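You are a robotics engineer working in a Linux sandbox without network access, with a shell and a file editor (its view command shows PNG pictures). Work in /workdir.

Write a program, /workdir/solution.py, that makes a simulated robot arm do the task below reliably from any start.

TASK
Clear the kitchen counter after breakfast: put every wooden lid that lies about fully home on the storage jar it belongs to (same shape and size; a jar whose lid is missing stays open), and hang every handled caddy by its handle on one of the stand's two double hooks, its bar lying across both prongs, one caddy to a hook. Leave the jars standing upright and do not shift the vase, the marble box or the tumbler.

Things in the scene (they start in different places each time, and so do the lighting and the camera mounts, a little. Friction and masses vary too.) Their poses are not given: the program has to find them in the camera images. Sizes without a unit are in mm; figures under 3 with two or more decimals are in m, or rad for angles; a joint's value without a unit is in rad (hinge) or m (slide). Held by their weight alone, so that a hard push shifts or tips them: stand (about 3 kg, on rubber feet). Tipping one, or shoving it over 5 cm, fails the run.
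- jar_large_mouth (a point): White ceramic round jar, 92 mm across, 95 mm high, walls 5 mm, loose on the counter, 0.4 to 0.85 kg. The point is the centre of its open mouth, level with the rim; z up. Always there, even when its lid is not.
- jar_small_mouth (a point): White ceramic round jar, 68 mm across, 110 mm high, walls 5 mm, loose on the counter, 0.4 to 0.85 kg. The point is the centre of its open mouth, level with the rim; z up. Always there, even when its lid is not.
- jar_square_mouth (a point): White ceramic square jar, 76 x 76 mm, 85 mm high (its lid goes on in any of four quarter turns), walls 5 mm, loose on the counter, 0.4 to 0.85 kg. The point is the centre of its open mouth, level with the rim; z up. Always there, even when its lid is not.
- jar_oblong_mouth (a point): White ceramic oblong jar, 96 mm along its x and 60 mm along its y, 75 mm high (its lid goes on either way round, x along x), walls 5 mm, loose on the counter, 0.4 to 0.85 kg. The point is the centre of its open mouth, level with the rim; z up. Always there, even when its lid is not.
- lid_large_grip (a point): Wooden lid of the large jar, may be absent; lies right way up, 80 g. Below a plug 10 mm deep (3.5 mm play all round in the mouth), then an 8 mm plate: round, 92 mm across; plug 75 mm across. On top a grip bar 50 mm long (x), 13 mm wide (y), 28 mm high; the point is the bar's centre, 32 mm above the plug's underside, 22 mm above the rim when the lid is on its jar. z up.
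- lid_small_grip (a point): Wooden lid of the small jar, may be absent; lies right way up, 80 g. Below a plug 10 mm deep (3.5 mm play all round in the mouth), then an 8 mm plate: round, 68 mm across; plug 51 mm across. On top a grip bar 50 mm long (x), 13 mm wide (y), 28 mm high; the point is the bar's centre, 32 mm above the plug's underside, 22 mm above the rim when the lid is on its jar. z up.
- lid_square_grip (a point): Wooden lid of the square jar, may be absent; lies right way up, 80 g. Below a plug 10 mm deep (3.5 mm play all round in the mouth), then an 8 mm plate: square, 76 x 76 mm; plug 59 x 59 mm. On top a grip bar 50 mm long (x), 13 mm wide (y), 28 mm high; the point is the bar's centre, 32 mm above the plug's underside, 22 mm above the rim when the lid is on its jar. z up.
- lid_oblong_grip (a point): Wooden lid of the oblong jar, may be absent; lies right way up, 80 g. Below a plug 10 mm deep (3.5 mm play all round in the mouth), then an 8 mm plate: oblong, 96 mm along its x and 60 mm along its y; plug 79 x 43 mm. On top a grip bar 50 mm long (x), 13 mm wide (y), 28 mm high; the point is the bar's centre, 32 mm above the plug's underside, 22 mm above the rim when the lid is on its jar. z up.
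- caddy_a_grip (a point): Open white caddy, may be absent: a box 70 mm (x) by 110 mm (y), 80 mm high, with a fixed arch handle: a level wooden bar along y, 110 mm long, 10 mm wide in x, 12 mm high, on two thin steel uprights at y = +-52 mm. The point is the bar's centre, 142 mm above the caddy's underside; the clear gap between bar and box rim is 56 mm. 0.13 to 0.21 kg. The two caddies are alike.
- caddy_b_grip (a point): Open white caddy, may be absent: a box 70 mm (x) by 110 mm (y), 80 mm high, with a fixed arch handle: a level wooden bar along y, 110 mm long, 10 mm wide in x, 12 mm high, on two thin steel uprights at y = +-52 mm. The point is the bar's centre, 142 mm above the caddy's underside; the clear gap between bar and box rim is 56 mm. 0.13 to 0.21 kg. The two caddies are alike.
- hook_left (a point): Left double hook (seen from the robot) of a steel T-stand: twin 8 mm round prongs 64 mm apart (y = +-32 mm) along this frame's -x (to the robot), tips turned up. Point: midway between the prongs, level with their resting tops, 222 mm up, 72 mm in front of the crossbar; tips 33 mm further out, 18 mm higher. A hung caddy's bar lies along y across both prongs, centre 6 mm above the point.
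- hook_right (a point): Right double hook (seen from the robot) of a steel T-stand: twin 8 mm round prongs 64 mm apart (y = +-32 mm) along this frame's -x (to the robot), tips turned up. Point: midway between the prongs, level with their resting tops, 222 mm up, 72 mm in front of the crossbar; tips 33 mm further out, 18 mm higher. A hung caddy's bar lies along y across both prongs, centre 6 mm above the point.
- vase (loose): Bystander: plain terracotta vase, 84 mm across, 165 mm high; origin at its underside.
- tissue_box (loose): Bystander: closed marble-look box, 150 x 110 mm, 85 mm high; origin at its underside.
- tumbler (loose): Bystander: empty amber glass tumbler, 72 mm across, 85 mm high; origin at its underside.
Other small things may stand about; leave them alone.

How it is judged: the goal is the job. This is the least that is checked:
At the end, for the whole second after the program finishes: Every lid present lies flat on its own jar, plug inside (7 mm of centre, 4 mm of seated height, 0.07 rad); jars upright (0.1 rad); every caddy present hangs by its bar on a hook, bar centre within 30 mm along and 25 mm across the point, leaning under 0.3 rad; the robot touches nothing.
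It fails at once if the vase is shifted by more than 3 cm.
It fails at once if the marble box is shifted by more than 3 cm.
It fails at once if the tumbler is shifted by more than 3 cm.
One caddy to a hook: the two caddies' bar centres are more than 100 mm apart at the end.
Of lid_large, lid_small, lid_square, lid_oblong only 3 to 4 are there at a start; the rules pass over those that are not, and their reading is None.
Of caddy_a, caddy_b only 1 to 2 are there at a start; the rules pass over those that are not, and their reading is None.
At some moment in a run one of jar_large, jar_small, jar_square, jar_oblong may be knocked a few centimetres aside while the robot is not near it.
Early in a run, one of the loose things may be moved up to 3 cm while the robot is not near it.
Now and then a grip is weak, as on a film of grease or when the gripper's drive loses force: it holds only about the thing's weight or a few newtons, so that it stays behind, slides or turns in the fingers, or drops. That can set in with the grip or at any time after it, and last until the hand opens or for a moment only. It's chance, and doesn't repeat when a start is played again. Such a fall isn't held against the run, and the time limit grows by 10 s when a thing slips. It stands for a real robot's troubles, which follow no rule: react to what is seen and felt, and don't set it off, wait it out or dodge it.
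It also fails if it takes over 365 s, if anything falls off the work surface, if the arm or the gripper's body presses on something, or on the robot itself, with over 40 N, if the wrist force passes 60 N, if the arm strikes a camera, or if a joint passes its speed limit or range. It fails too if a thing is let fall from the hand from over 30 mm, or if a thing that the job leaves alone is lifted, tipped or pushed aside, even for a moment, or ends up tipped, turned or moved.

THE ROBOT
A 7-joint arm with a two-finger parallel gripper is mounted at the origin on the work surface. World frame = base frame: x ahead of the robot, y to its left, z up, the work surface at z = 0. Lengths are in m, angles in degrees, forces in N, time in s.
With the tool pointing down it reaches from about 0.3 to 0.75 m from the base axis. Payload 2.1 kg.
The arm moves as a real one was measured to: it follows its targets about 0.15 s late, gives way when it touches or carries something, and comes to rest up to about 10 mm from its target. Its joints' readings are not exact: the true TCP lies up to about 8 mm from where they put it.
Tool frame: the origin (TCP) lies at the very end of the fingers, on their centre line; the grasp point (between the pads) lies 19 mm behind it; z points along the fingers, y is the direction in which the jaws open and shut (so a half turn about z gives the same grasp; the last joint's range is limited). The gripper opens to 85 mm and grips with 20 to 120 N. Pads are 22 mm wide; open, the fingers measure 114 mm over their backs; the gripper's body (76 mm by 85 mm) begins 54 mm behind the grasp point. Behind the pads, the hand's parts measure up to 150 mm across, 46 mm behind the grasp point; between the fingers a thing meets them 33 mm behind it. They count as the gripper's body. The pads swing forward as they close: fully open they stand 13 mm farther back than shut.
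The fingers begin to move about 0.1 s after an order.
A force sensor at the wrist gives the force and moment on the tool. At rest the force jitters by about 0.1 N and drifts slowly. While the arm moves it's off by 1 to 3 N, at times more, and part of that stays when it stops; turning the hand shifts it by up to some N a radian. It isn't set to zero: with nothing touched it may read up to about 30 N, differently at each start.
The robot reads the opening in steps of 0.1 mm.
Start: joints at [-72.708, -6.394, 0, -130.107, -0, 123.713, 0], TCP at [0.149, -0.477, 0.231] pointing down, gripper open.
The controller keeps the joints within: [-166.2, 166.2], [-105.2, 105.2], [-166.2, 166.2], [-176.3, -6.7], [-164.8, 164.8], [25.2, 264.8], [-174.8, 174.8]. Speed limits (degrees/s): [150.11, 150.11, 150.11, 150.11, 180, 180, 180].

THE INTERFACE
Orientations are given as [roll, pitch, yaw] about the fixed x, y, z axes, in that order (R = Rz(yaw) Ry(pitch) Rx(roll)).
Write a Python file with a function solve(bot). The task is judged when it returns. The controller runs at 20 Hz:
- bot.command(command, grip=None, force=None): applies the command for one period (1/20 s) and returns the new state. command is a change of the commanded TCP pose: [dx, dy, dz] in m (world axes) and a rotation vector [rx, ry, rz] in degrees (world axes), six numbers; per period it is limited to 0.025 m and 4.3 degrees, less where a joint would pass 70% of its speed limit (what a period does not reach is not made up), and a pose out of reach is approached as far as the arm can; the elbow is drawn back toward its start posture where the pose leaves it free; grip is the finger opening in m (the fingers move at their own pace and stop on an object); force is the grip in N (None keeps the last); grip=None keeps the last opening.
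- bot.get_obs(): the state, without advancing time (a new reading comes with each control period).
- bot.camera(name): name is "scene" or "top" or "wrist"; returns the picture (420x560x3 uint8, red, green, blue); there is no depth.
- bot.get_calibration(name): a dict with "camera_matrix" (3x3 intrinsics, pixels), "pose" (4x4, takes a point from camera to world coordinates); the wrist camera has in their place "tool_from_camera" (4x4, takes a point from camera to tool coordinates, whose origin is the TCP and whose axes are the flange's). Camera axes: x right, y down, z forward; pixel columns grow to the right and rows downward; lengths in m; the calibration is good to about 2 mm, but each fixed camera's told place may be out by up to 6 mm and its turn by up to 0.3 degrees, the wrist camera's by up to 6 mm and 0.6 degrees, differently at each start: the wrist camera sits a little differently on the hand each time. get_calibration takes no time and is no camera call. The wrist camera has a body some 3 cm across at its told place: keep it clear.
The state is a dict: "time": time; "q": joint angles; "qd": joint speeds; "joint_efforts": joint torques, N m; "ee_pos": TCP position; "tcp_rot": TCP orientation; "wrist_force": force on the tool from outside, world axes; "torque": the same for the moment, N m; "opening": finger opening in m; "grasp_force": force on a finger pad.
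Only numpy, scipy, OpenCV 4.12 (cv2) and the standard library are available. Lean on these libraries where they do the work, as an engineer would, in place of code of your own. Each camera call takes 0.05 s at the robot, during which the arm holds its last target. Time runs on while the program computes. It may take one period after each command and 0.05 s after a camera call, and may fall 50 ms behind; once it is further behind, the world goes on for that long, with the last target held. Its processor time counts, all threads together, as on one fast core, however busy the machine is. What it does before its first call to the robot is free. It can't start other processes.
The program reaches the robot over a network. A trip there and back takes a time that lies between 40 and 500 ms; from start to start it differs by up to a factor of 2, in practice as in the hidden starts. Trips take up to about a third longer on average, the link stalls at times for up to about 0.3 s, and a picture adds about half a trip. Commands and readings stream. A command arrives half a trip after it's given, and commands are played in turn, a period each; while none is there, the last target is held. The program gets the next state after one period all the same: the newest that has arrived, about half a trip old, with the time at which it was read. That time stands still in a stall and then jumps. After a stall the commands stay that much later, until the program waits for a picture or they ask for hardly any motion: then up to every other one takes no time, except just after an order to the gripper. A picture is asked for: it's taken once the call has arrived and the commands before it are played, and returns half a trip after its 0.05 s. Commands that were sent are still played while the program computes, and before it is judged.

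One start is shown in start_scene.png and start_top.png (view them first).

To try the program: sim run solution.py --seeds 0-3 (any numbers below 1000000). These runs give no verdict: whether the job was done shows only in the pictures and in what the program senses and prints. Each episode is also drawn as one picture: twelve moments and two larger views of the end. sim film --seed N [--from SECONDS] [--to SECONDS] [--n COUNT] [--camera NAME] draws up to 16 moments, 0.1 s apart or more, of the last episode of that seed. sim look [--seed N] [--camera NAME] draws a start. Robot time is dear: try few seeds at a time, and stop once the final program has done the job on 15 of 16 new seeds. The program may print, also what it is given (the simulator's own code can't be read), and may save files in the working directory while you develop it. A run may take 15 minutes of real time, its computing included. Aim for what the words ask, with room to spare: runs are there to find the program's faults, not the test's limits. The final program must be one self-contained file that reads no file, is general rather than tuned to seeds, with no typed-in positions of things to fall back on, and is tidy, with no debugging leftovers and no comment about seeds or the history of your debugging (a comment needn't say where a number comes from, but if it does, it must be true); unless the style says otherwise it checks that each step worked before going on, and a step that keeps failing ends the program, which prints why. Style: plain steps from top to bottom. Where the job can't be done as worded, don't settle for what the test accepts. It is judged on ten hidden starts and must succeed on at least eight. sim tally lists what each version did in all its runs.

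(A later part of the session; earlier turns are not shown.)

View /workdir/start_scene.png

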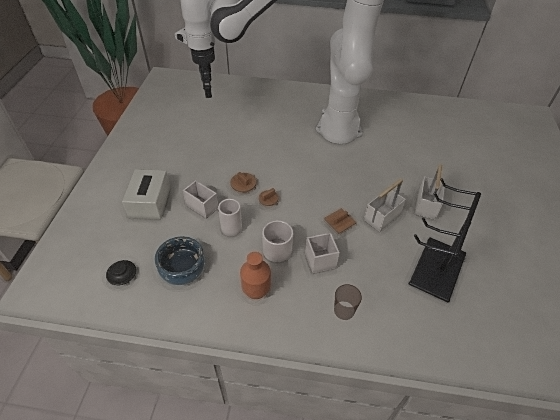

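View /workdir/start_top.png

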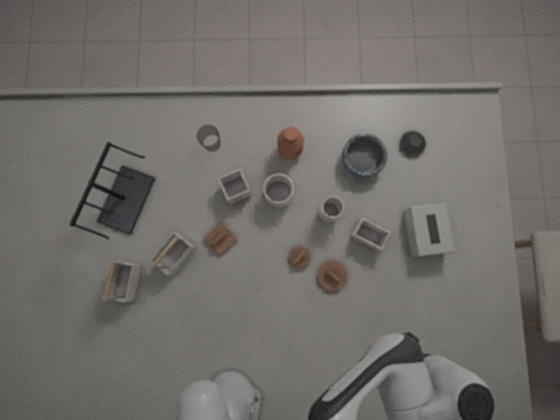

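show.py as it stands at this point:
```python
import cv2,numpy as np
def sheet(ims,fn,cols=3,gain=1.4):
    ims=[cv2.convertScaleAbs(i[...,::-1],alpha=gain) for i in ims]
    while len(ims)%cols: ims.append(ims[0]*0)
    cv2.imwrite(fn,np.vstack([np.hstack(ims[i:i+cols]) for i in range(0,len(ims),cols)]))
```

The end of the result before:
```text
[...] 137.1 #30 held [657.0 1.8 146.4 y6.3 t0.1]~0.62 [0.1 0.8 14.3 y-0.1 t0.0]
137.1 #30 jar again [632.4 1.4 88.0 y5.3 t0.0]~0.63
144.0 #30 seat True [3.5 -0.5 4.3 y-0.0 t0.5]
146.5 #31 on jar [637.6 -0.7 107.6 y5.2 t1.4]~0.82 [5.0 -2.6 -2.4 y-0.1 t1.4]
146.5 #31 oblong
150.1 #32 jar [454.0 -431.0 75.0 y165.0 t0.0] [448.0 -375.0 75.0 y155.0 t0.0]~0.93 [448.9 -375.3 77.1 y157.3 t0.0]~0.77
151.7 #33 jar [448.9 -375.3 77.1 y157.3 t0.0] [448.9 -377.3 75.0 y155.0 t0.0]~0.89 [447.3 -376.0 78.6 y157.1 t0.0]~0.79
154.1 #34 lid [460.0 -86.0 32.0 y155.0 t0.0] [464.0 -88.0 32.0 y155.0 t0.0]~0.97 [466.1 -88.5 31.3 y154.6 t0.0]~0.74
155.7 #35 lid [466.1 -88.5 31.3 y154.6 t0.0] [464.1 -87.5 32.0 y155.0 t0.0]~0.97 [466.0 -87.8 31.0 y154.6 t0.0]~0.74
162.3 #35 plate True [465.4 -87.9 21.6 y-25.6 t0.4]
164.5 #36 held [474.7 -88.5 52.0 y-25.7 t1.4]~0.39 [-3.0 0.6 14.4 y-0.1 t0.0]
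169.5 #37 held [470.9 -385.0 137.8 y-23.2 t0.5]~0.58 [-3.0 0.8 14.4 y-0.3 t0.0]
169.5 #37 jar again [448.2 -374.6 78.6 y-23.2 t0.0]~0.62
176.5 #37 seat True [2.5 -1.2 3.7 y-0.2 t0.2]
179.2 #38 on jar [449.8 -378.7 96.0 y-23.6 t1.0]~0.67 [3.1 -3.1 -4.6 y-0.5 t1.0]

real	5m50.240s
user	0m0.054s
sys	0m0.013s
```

View /workdir/pics/film_17_3.png

```bash
cd /workdir; cat > lg.py <<'E'
import pickle,sys,numpy as np
from scipy.spatial.transform import Rotation as R
np.set_printoptions(precision=1,suppress=True,linewidth=200,sign=' ',floatmode='fixed')
D=pickle.load(open('d/r_%s.pkl'%sys.argv[1],'rb'));a,b=map(float,sys.argv[2:4]);st=int(sys.argv[4]) if len(sys.argv)>4 else 3
o=D['pics'][0][1];p=o['ee_pos'].copy();Q=R.from_euler('xyz',o['tcp_rot'],degrees=True);f0=None
for i,(c,g,o) in enumerate(D['log']):
    p=p+c[:3];Q=R.from_rotvec(c[3:],degrees=True)*Q
    if a<=o['time']<=b and i%st==0:
        if f0 is None:f0=o['wrist_force']
        print('%.2f'%o['time'],p*1e3,o['ee_pos']*1e3,(R.from_euler('xyz',o['tcp_rot'],degrees=True)*Q.inv()).as_rotvec(degrees=True),'F',o['wrist_force']-f0,'%.0f %.1f %.0f'%(g*1e3,o['opening']*1e3,o['grasp_force']))
E
cat > pc.py <<'E'
import pickle,sys;from show import *
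D=pickle.load(open('d/r_%s.pkl'%sys.argv[1],'rb'));sheet([D['pics'][int(i)][2] for i in sys.argv[2:]],'a.png')
E
python3 pc.py 36252 5 6 7 8 9 14 17 18 19 24 30 31; python3 lg.py 36252 107.7 116; echo; python3 lg.py 36252 13 26 5
```

View /workdir/a.png

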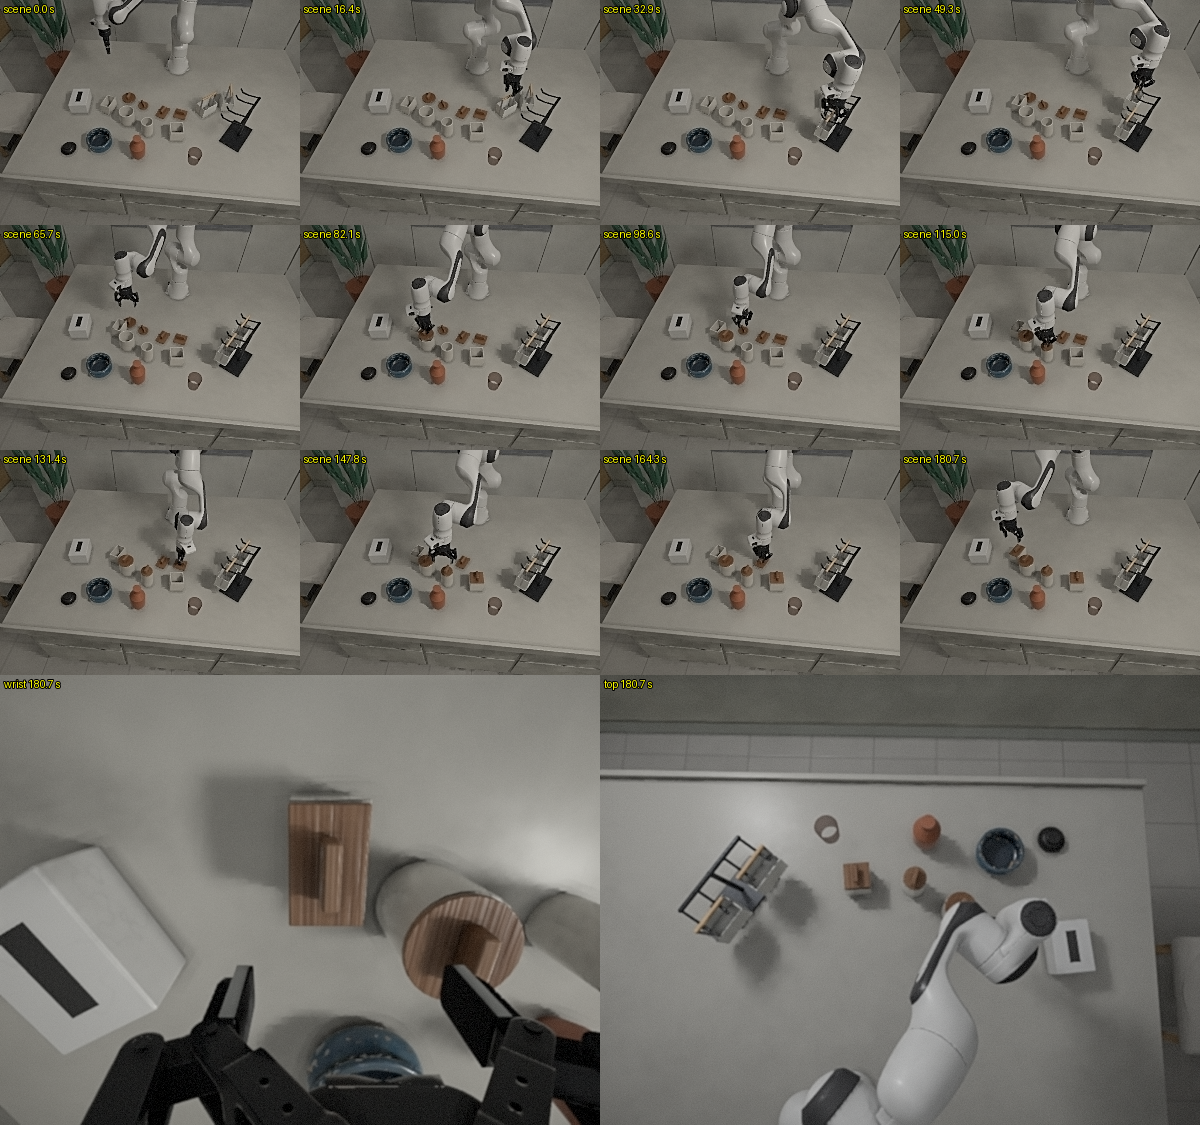

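```text
107.77 [ 648.6 -177.7  157.7] [ 645.6 -174.6  157.3] [ 1.2  0.6  0.7] F [ 0.0  0.0  0.0] 0 12.0 59
107.88 [ 642.7 -175.8  151.0] [ 645.6 -174.5  157.2] [ 1.2  0.6  0.7] F [-0.1 -0.0  0.0] 0 12.0 59
108.08 [ 635.2 -173.5  142.7] [ 645.4 -174.6  157.1] [ 1.2  0.6  0.7] F [ 0.2 -0.1  0.4] 0 12.0 59
108.22 [ 630.7 -172.2  137.6] [ 642.2 -173.6  152.3] [ 1.3  1.0  0.7] F [ 0.4 -0.3  0.6] 0 12.0 59
108.36 [ 630.3 -172.0  137.2] [ 636.7 -171.8  141.6] [ 1.4  1.3  0.7] F [-0.7 -0.1  0.2] 0 12.0 59
108.50 [ 630.3 -172.0  137.2] [ 634.3 -171.0  135.2] [ 1.3  1.0  0.7] F [ 0.5 -0.4  2.1] 0 12.0 59
108.64 [ 630.3 -172.0  137.2] [ 633.1 -170.7  135.3] [ 1.2  0.9  0.7] F [ 0.5 -0.1  1.9] 0 12.0 59
108.80 [ 630.3 -172.0  137.2] [ 632.8 -170.6  135.2] [ 1.2  0.8  0.7] F [ 0.6 -0.1  1.9] 0 12.0 59
108.96 [ 630.3 -172.0  137.2] [ 632.8 -170.6  135.2] [ 1.2  0.8  0.7] F [ 0.6 -0.1  1.9] 0 12.0 59
109.11 [ 627.9 -171.8  137.5] [ 632.8 -170.6  135.2] [ 1.4  0.8  0.7] F [ 0.6 -0.1  1.9] 0 12.0 59
109.23 [ 625.5 -171.5  137.7] [ 632.8 -170.7  135.2] [ 1.7  0.7  0.8] F [ 0.6  0.0  2.0] 0 12.0 59
109.42 [ 623.1 -171.2  138.0] [ 631.8 -170.3  135.1] [ 1.9  0.7  0.7] F [ 0.5 -0.4  1.7] 0 12.0 59
109.55 [ 621.1 -171.1  138.3] [ 629.5 -169.5  134.8] [ 2.2  0.7  0.7] F [ 0.5 -0.2  1.0] 0 12.0 59
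109.72 [ 619.8 -171.2  138.8] [ 625.6 -168.5  133.5] [ 2.2  1.0  0.6] F [-0.1 -0.2 -0.1] 0 12.0 59
109.87 [ 619.5 -171.5  139.6] [ 623.4 -168.4  133.1] [ 2.1  1.2  0.6] F [-0.1 -0.0  0.0] 0 12.0 59
110.03 [ 619.8 -171.8  140.3] [ 621.7 -168.4  134.0] [ 2.0  1.2  0.5] F [ 0.1  0.1 -0.2] 0 12.0 59
110.16 [ 620.4 -172.1  140.9] [ 621.0 -168.6  134.8] [ 1.8  1.2  0.5] F [ 0.3 -0.2 -0.0] 0 12.0 59
110.29 [ 621.2 -172.3  141.2] [ 620.9 -168.9  135.5] [ 1.7  1.2  0.5] F [ 0.1 -0.0 -0.1] 0 12.0 59
110.44 [ 621.9 -172.5  141.3] [ 621.2 -169.3  136.1] [ 1.5  1.2  0.5] F [ 0.1  0.0  0.0] 0 12.0 59
110.62 [ 622.6 -172.5  141.3] [ 621.6 -169.5  136.5] [ 1.4  1.1  0.5] F [ 0.1 -0.1 -0.0] 0 12.0 59
110.77 [ 623.1 -172.5  141.2] [ 621.9 -169.7  136.6] [ 1.3  1.0  0.4] F [ 0.1 -0.2 -0.1] 0 12.0 59
110.92 [ 623.6 -172.5  141.1] [ 622.0 -169.8  136.7] [ 1.2  1.0  0.4] F [-0.0 -0.2 -0.1] 0 12.0 59
111.03 [ 624.1 -172.4  141.0] [ 622.1 -169.8  136.7] [ 1.2  0.9  0.4] F [ 0.1 -0.2 -0.1] 0 12.0 59
111.22 [ 624.6 -172.4  140.8] [ 622.1 -169.8  136.7] [ 1.1  0.9  0.4] F [ 0.1 -0.2 -0.0] 0 12.0 59
111.36 [ 625.0 -172.3  140.7] [ 622.1 -169.8  136.7] [ 1.0  0.8  0.4] F [ 0.0 -0.2 -0.1] 0 12.0 59
111.52 [ 625.5 -172.2  140.6] [ 622.1 -169.8  136.6] [ 0.9  0.8  0.3] F [ 0.1 -0.1 -0.1] 0 12.0 59
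111.67 [ 626.0 -172.2  140.5] [ 622.1 -169.8  136.7] [ 0.8  0.8  0.3] F [ 0.1 -0.1 -0.2] 0 12.0 59
111.83 [ 626.4 -172.1  140.3] [ 622.2 -169.9  136.8] [ 0.8  0.7  0.3] F [-0.0 -0.2  0.1] 0 12.0 59
111.97 [ 626.8 -172.0  140.1] [ 622.5 -169.9  137.1] [ 0.7  0.6  0.3] F [-0.1 -0.2 -0.1] 0 12.0 59
112.12 [ 626.8 -172.0  140.1] [ 622.8 -170.0  137.4] [ 0.7  0.6  0.3] F [-0.0 -0.1 -0.2] 0 12.0 59
112.22 [ 626.8 -172.0  140.1] [ 622.9 -170.1  137.5] [ 0.6  0.6  0.3] F [ 0.0  0.1 -0.2] 0 12.0 59
112.34 [ 626.9 -171.9  137.9] [ 623.0 -170.1  137.7] [ 0.6  0.5  0.3] F [-0.1  0.0 -0.1] 0 12.0 59
112.56 [ 627.1 -171.8  135.7] [ 623.1 -170.1  137.7] [ 0.5  0.5  0.3] F [-0.0  0.1 -0.1] 0 12.0 59
112.72 [ 627.3 -171.7  133.5] [ 623.1 -170.1  137.7] [ 0.4  0.4  0.2] F [ 0.0 -0.0 -0.2] 0 12.0 59
112.86 [ 627.4 -171.6  131.3] [ 623.1 -170.1  137.7] [ 0.3  0.3  0.2] F [-0.1  0.1 -0.1] 0 12.0 59
113.02 [ 627.6 -171.4  129.1] [ 622.8 -170.0  136.7] [ 0.3  0.3  0.2] F [-0.3  0.1 -0.1] 0 12.0 59
113.17 [ 628.0 -171.3  126.9] [ 622.0 -169.8  134.1] [ 0.3  0.5  0.2] F [-0.2  0.2 -0.1] 0 12.0 59
113.30 [ 628.5 -171.3  124.7] [ 621.4 -169.6  131.8] [ 0.3  0.8  0.2] F [ 0.2  0.1 -0.0] 0 12.0 59
113.47 [ 629.2 -171.3  122.5] [ 621.1 -169.5  129.7] [ 0.3  0.9  0.1] F [ 0.6  0.3  0.3] 0 12.0 59
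113.62 [ 629.9 -171.3  120.3] [ 621.3 -169.6  127.8] [ 0.2  1.1  0.1] F [ 0.6  0.1  0.2] 0 12.0 59
113.77 [ 630.6 -171.3  118.0] [ 621.4 -169.6  125.4] [ 0.2  1.2  0.1] F [ 0.3 -0.2  0.2] 0 12.0 59
113.88 [ 631.2 -171.3  115.8] [ 621.9 -169.7  125.1] [ 0.1  1.2  0.1] F [-0.5  0.2  3.1] 0 12.0 59
114.03 [ 631.6 -171.3  113.6] [ 622.4 -169.8  125.0] [ 0.1  1.2  0.1] F [-0.7  0.0  4.1] 0 12.0 59
114.22 [ 631.8 -171.2  127.9] [ 623.4 -170.1  124.8] [-0.0  1.0  0.0] F [-1.4  0.4  6.1] 0 12.0 59
114.37 [ 631.8 -171.2  127.9] [ 624.2 -170.3  124.7] [-0.1  0.9  0.0] F [-1.6  0.3  8.1] 0 12.0 60
114.53 [ 631.8 -171.2  127.9] [ 625.1 -170.5  125.0] [-0.1  0.8  0.0] F [ 0.1 -0.2  0.2] 0 12.0 59
114.67 [ 631.8 -171.2  127.9] [ 626.3 -170.8  126.2] [-0.1  0.6  0.0] F [-0.8  0.7 -0.3] 0 12.0 59
114.80 [ 631.8 -171.2  127.9] [ 626.3 -170.8  126.2] [-0.1  0.6  0.0] F [-0.8  0.6 -0.3] 40 12.0 59
114.84 [ 631.8 -171.2  127.9] [ 626.3 -170.8  126.2] [-0.1  0.6  0.0] F [-0.8  0.6 -0.4] 40 12.0 59
115.12 [ 631.8 -171.2  127.9] [ 626.3 -170.9  126.3] [-0.1  0.6  0.0] F [-0.7  0.7 -0.3] 40 12.0 59
115.28 [ 631.8 -171.2  127.9] [ 626.3 -170.8  126.3] [-0.1  0.6  0.0] F [-0.4  0.3  0.1] 40 13.4 0
115.42 [ 631.8 -171.2  127.9] [ 627.5 -171.1  127.4] [-0.2  0.5  0.0] F [ 0.1 -0.2  0.8] 40 35.2 0
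115.57 [ 631.8 -171.2  127.9] [ 627.8 -171.2  127.7] [-0.2  0.4  0.0] F [ 0.0 -0.0  0.7] 40 40.0 0
115.72 [ 631.8 -171.2  132.6] [ 627.8 -171.3  127.7] [-0.2  0.4  0.0] F [ 0.1 -0.1  0.5] 40 40.0 0
115.83 [ 631.8 -171.2  151.4] [ 627.7 -171.2  127.7] [-0.2  0.4  0.0] F [-0.1 -0.1  0.6] 40 40.0 0
115.99 [ 631.8 -171.2  166.7] [ 627.7 -171.2  127.7] [-0.2  0.4  0.0] F [ 0.0 -0.0  0.6] 40 40.0 0

13.17 [ 423.9  182.7  209.4] [ 420.0  177.8  265.3] [-1.5  1.3  2.5] F [ 0.0  0.0  0.0] 45 63.4 0
13.43 [ 425.6  183.7  172.4] [ 416.8  176.6  229.7] [-1.4  1.1  2.6] F [-0.2 -0.7  0.1] 45 45.0 0
13.67 [ 425.8  183.8  168.5] [ 418.6  177.9  183.1] [-1.3  1.3  1.7] F [-0.5 -0.8 -1.6] 45 45.0 0
13.94 [ 425.8  183.8  168.5] [ 422.2  179.7  165.6] [-1.2  1.2  1.2] F [-0.4 -0.1 -0.5] 45 45.0 0
14.18 [ 425.8  183.8  168.5] [ 422.7  180.0  165.8] [-1.1  1.1  1.2] F [-0.2 -0.2 -0.7] 45 45.0 0
14.43 [ 427.2  185.5  169.7] [ 422.7  180.0  165.8] [-1.6  1.5  1.6] F [-0.2 -0.1 -0.7] 45 45.0 0
14.65 [ 428.4  187.2  170.8] [ 423.9  180.4  166.2] [-2.0  1.7  2.0] F [-0.3 -0.4 -0.8] 45 45.0 0
14.93 [ 428.8  188.4  171.7] [ 426.4  182.2  167.1] [-1.9  1.5  1.8] F [-0.5 -0.4 -0.7] 45 45.0 0
15.18 [ 428.7  188.5  171.8] [ 427.8  183.7  167.7] [-1.6  1.3  1.4] F [-0.2 -0.2 -0.6] 45 45.0 0
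15.44 [ 427.7  188.5  172.1] [ 428.1  184.1  167.8] [-1.5  1.3  1.2] F [-0.4 -0.5 -0.8] 45 45.0 0
15.68 [ 426.7  188.4  172.4] [ 428.3  184.1  167.8] [-1.5  1.3  1.1] F [-0.2 -0.3 -0.8] 45 45.0 0
15.93 [ 425.5  188.2  172.6] [ 428.4  184.3  168.2] [-1.5  1.2  1.0] F [-0.2 -0.4 -0.8] 45 45.0 0
16.18 [ 424.4  188.0  172.6] [ 428.1  184.3  168.7] [-1.4  1.2  0.9] F [-0.1 -0.5 -0.8] 45 45.0 0
16.43 [ 423.8  187.9  172.6] [ 426.9  184.2  168.8] [-1.4  1.2  0.9] F [-0.4 -0.2 -0.7] 45 45.0 0
16.69 [ 423.8  187.9  172.6] [ 425.7  184.0  168.9] [-1.4  1.2  0.9] F [-0.3 -0.4 -0.8] 45 45.0 0
16.91 [ 423.8  187.9  172.6] [ 425.0  183.9  168.9] [-1.4  1.2  0.9] F [-0.2 -0.1 -0.8] 45 45.0 0
17.19 [ 424.1  187.9  160.1] [ 425.0  183.9  168.9] [-1.4  1.2  0.9] F [-0.2 -0.2 -0.7] 45 45.0 0
17.40 [ 424.7  188.0  147.6] [ 423.2  183.1  166.1] [-1.4  1.2  0.8] F [-0.1 -0.2 -0.9] 45 45.0 0
17.69 [ 426.8  188.7  135.1] [ 419.9  181.7  154.6] [-1.2  0.9  0.8] F [ 0.1 -0.4 -0.1] 45 45.0 0
17.93 [ 429.3  189.6  132.6] [ 421.2  182.3  142.7] [-1.1  0.8  0.7] F [-0.1 -0.0 -0.8] 45 45.0 0
18.16 [ 431.0  190.1  132.6] [ 423.0  183.0  132.6] [-1.0  0.7  0.6] F [ 0.1 -0.7 -1.0] 45 45.0 0
18.42 [ 431.5  190.3  132.6] [ 425.3  184.0  133.4] [-0.9  0.4  0.6] F [-0.4 -0.2 -0.6] 45 45.0 0
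18.65 [ 431.5  190.3  132.6] [ 426.5  184.5  134.0] [-0.8  0.4  0.6] F [-0.1 -0.2 -0.8] 45 45.0 0
18.93 [ 431.3  190.1  131.7] [ 426.7  184.5  133.6] [-0.8  0.3  0.6] F [-0.2 -0.3 -0.8] 45 45.0 0
19.18 [ 430.9  189.8  129.3] [ 426.7  184.6  133.6] [-0.6  0.1  0.5] F [-0.3 -0.4 -0.7] 45 45.0 0
19.44 [ 430.6  189.5  127.3] [ 425.9  184.3  131.5] [-0.6  0.1  0.4] F [-0.4 -0.3 -0.6] 45 45.0 0
19.69 [ 430.7  189.3  126.4] [ 425.5  184.2  129.2] [-0.6  0.3  0.4] F [-0.0 -0.1 -0.5] 0 45.0 0
19.93 [ 430.7  189.3  126.4] [ 425.5  184.2  127.8] [-0.7  0.5  0.4] F [-0.3 -0.1 -0.6] 0 40.3 0
20.18 [ 430.7  189.3  126.4] [ 425.7  184.3  127.6] [-0.7  0.5  0.4] F [ 0.1 -0.2 -1.8] 0 8.8 58
20.43 [ 430.7  189.3  126.4] [ 425.8  184.3  127.6] [-0.7  0.5  0.4] F [-0.5 -0.3 -0.3] 0 8.8 59
21.03 [ 430.7  189.3  127.2] [ 425.8  184.3  127.6] [-0.7  0.5  0.4] F [-0.4 -0.2 -0.4] 0 8.8 59
21.29 [ 430.7  189.3  151.8] [ 425.8  184.3  127.6] [-0.7  0.5  0.4] F [-0.6 -0.3 -0.6] 0 8.8 59
21.52 [ 430.7  189.3  197.7] [ 430.4  186.4  131.7] [-0.4 -0.1  0.4] F [-0.1  0.3 -3.4] 0 8.8 58
21.77 [ 430.7  189.3  237.9] [ 439.0  189.8  168.7] [-0.2 -0.7  0.4] F [ 0.5  0.9 -3.2] 0 8.8 58
22.04 [ 431.2  189.4  249.7] [ 436.5  188.8  220.6] [-0.2 -0.9  0.3] F [-0.2  0.0 -2.8] 0 8.8 58
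22.28 [ 450.3  191.2  249.7] [ 434.7  187.9  244.9] [-0.2 -0.8 -1.9] F [-0.5  0.0 -1.5] 0 8.8 58
22.53 [ 490.3  193.5  249.7] [ 437.2  187.3  246.9] [-0.1 -0.8 -6.4] F [-0.7 -0.5 -2.5] 0 8.8 58
22.77 [ 537.4  193.8  249.7] [ 462.5  188.8  250.4] [ 0.4 -1.2 -9.1] F [-0.4  0.6 -2.7] 0 8.8 58
23.05 [ 574.8  192.2  249.7] [ 511.4  191.9  248.1] [ 0.5 -1.7 -8.3] F [-0.5  0.3 -2.6] 0 8.8 58
23.30 [ 589.1  191.2  249.7] [ 556.6  190.0  247.3] [ 0.1 -1.8 -4.9] F [ 1.1 -0.0 -2.8] 0 8.8 58
23.54 [ 589.1  191.2  249.7] [ 584.2  188.3  245.7] [-0.4 -1.5 -1.7] F [ 0.7 -0.2 -2.7] 0 8.8 58
23.81 [ 589.1  191.2  249.7] [ 589.4  188.5  245.7] [-0.6 -1.0 -0.7] F [-0.5  0.2 -2.5] 0 8.8 58
24.04 [ 589.1  191.2  249.7] [ 589.1  188.4  246.2] [-0.6 -1.0 -0.6] F [-0.4 -0.2 -2.5] 0 8.8 58
24.30 [ 586.8  189.9  252.2] [ 589.1  188.4  246.1] [-0.6 -1.5 -1.1] F [-0.5 -0.1 -2.5] 0 8.8 58
24.52 [ 584.7  188.8  254.7] [ 588.4  187.9  246.7] [-0.6 -1.9 -1.4] F [-0.4 -0.1 -2.6] 0 8.8 58
24.80 [ 583.1  188.1  256.5] [ 586.8  186.2  249.3] [-0.8 -1.7 -1.2] F [-0.3 -0.2 -2.6] 0 8.8 58
25.05 [ 582.5  188.0  257.0] [ 585.4  185.1  251.3] [-1.0 -1.3 -0.9] F [-0.1  0.3 -2.6] 0 8.8 58
25.27 [ 582.5  188.0  257.0] [ 584.5  184.8  252.1] [-1.0 -1.1 -0.6] F [-0.1 -0.0 -2.7] 0 8.8 58
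25.90 [ 582.5  188.0  257.0] [ 584.3  184.9  252.2] [-1.0 -1.0 -0.6] F [-0.2 -0.1 -2.7] 0 8.8 58
```

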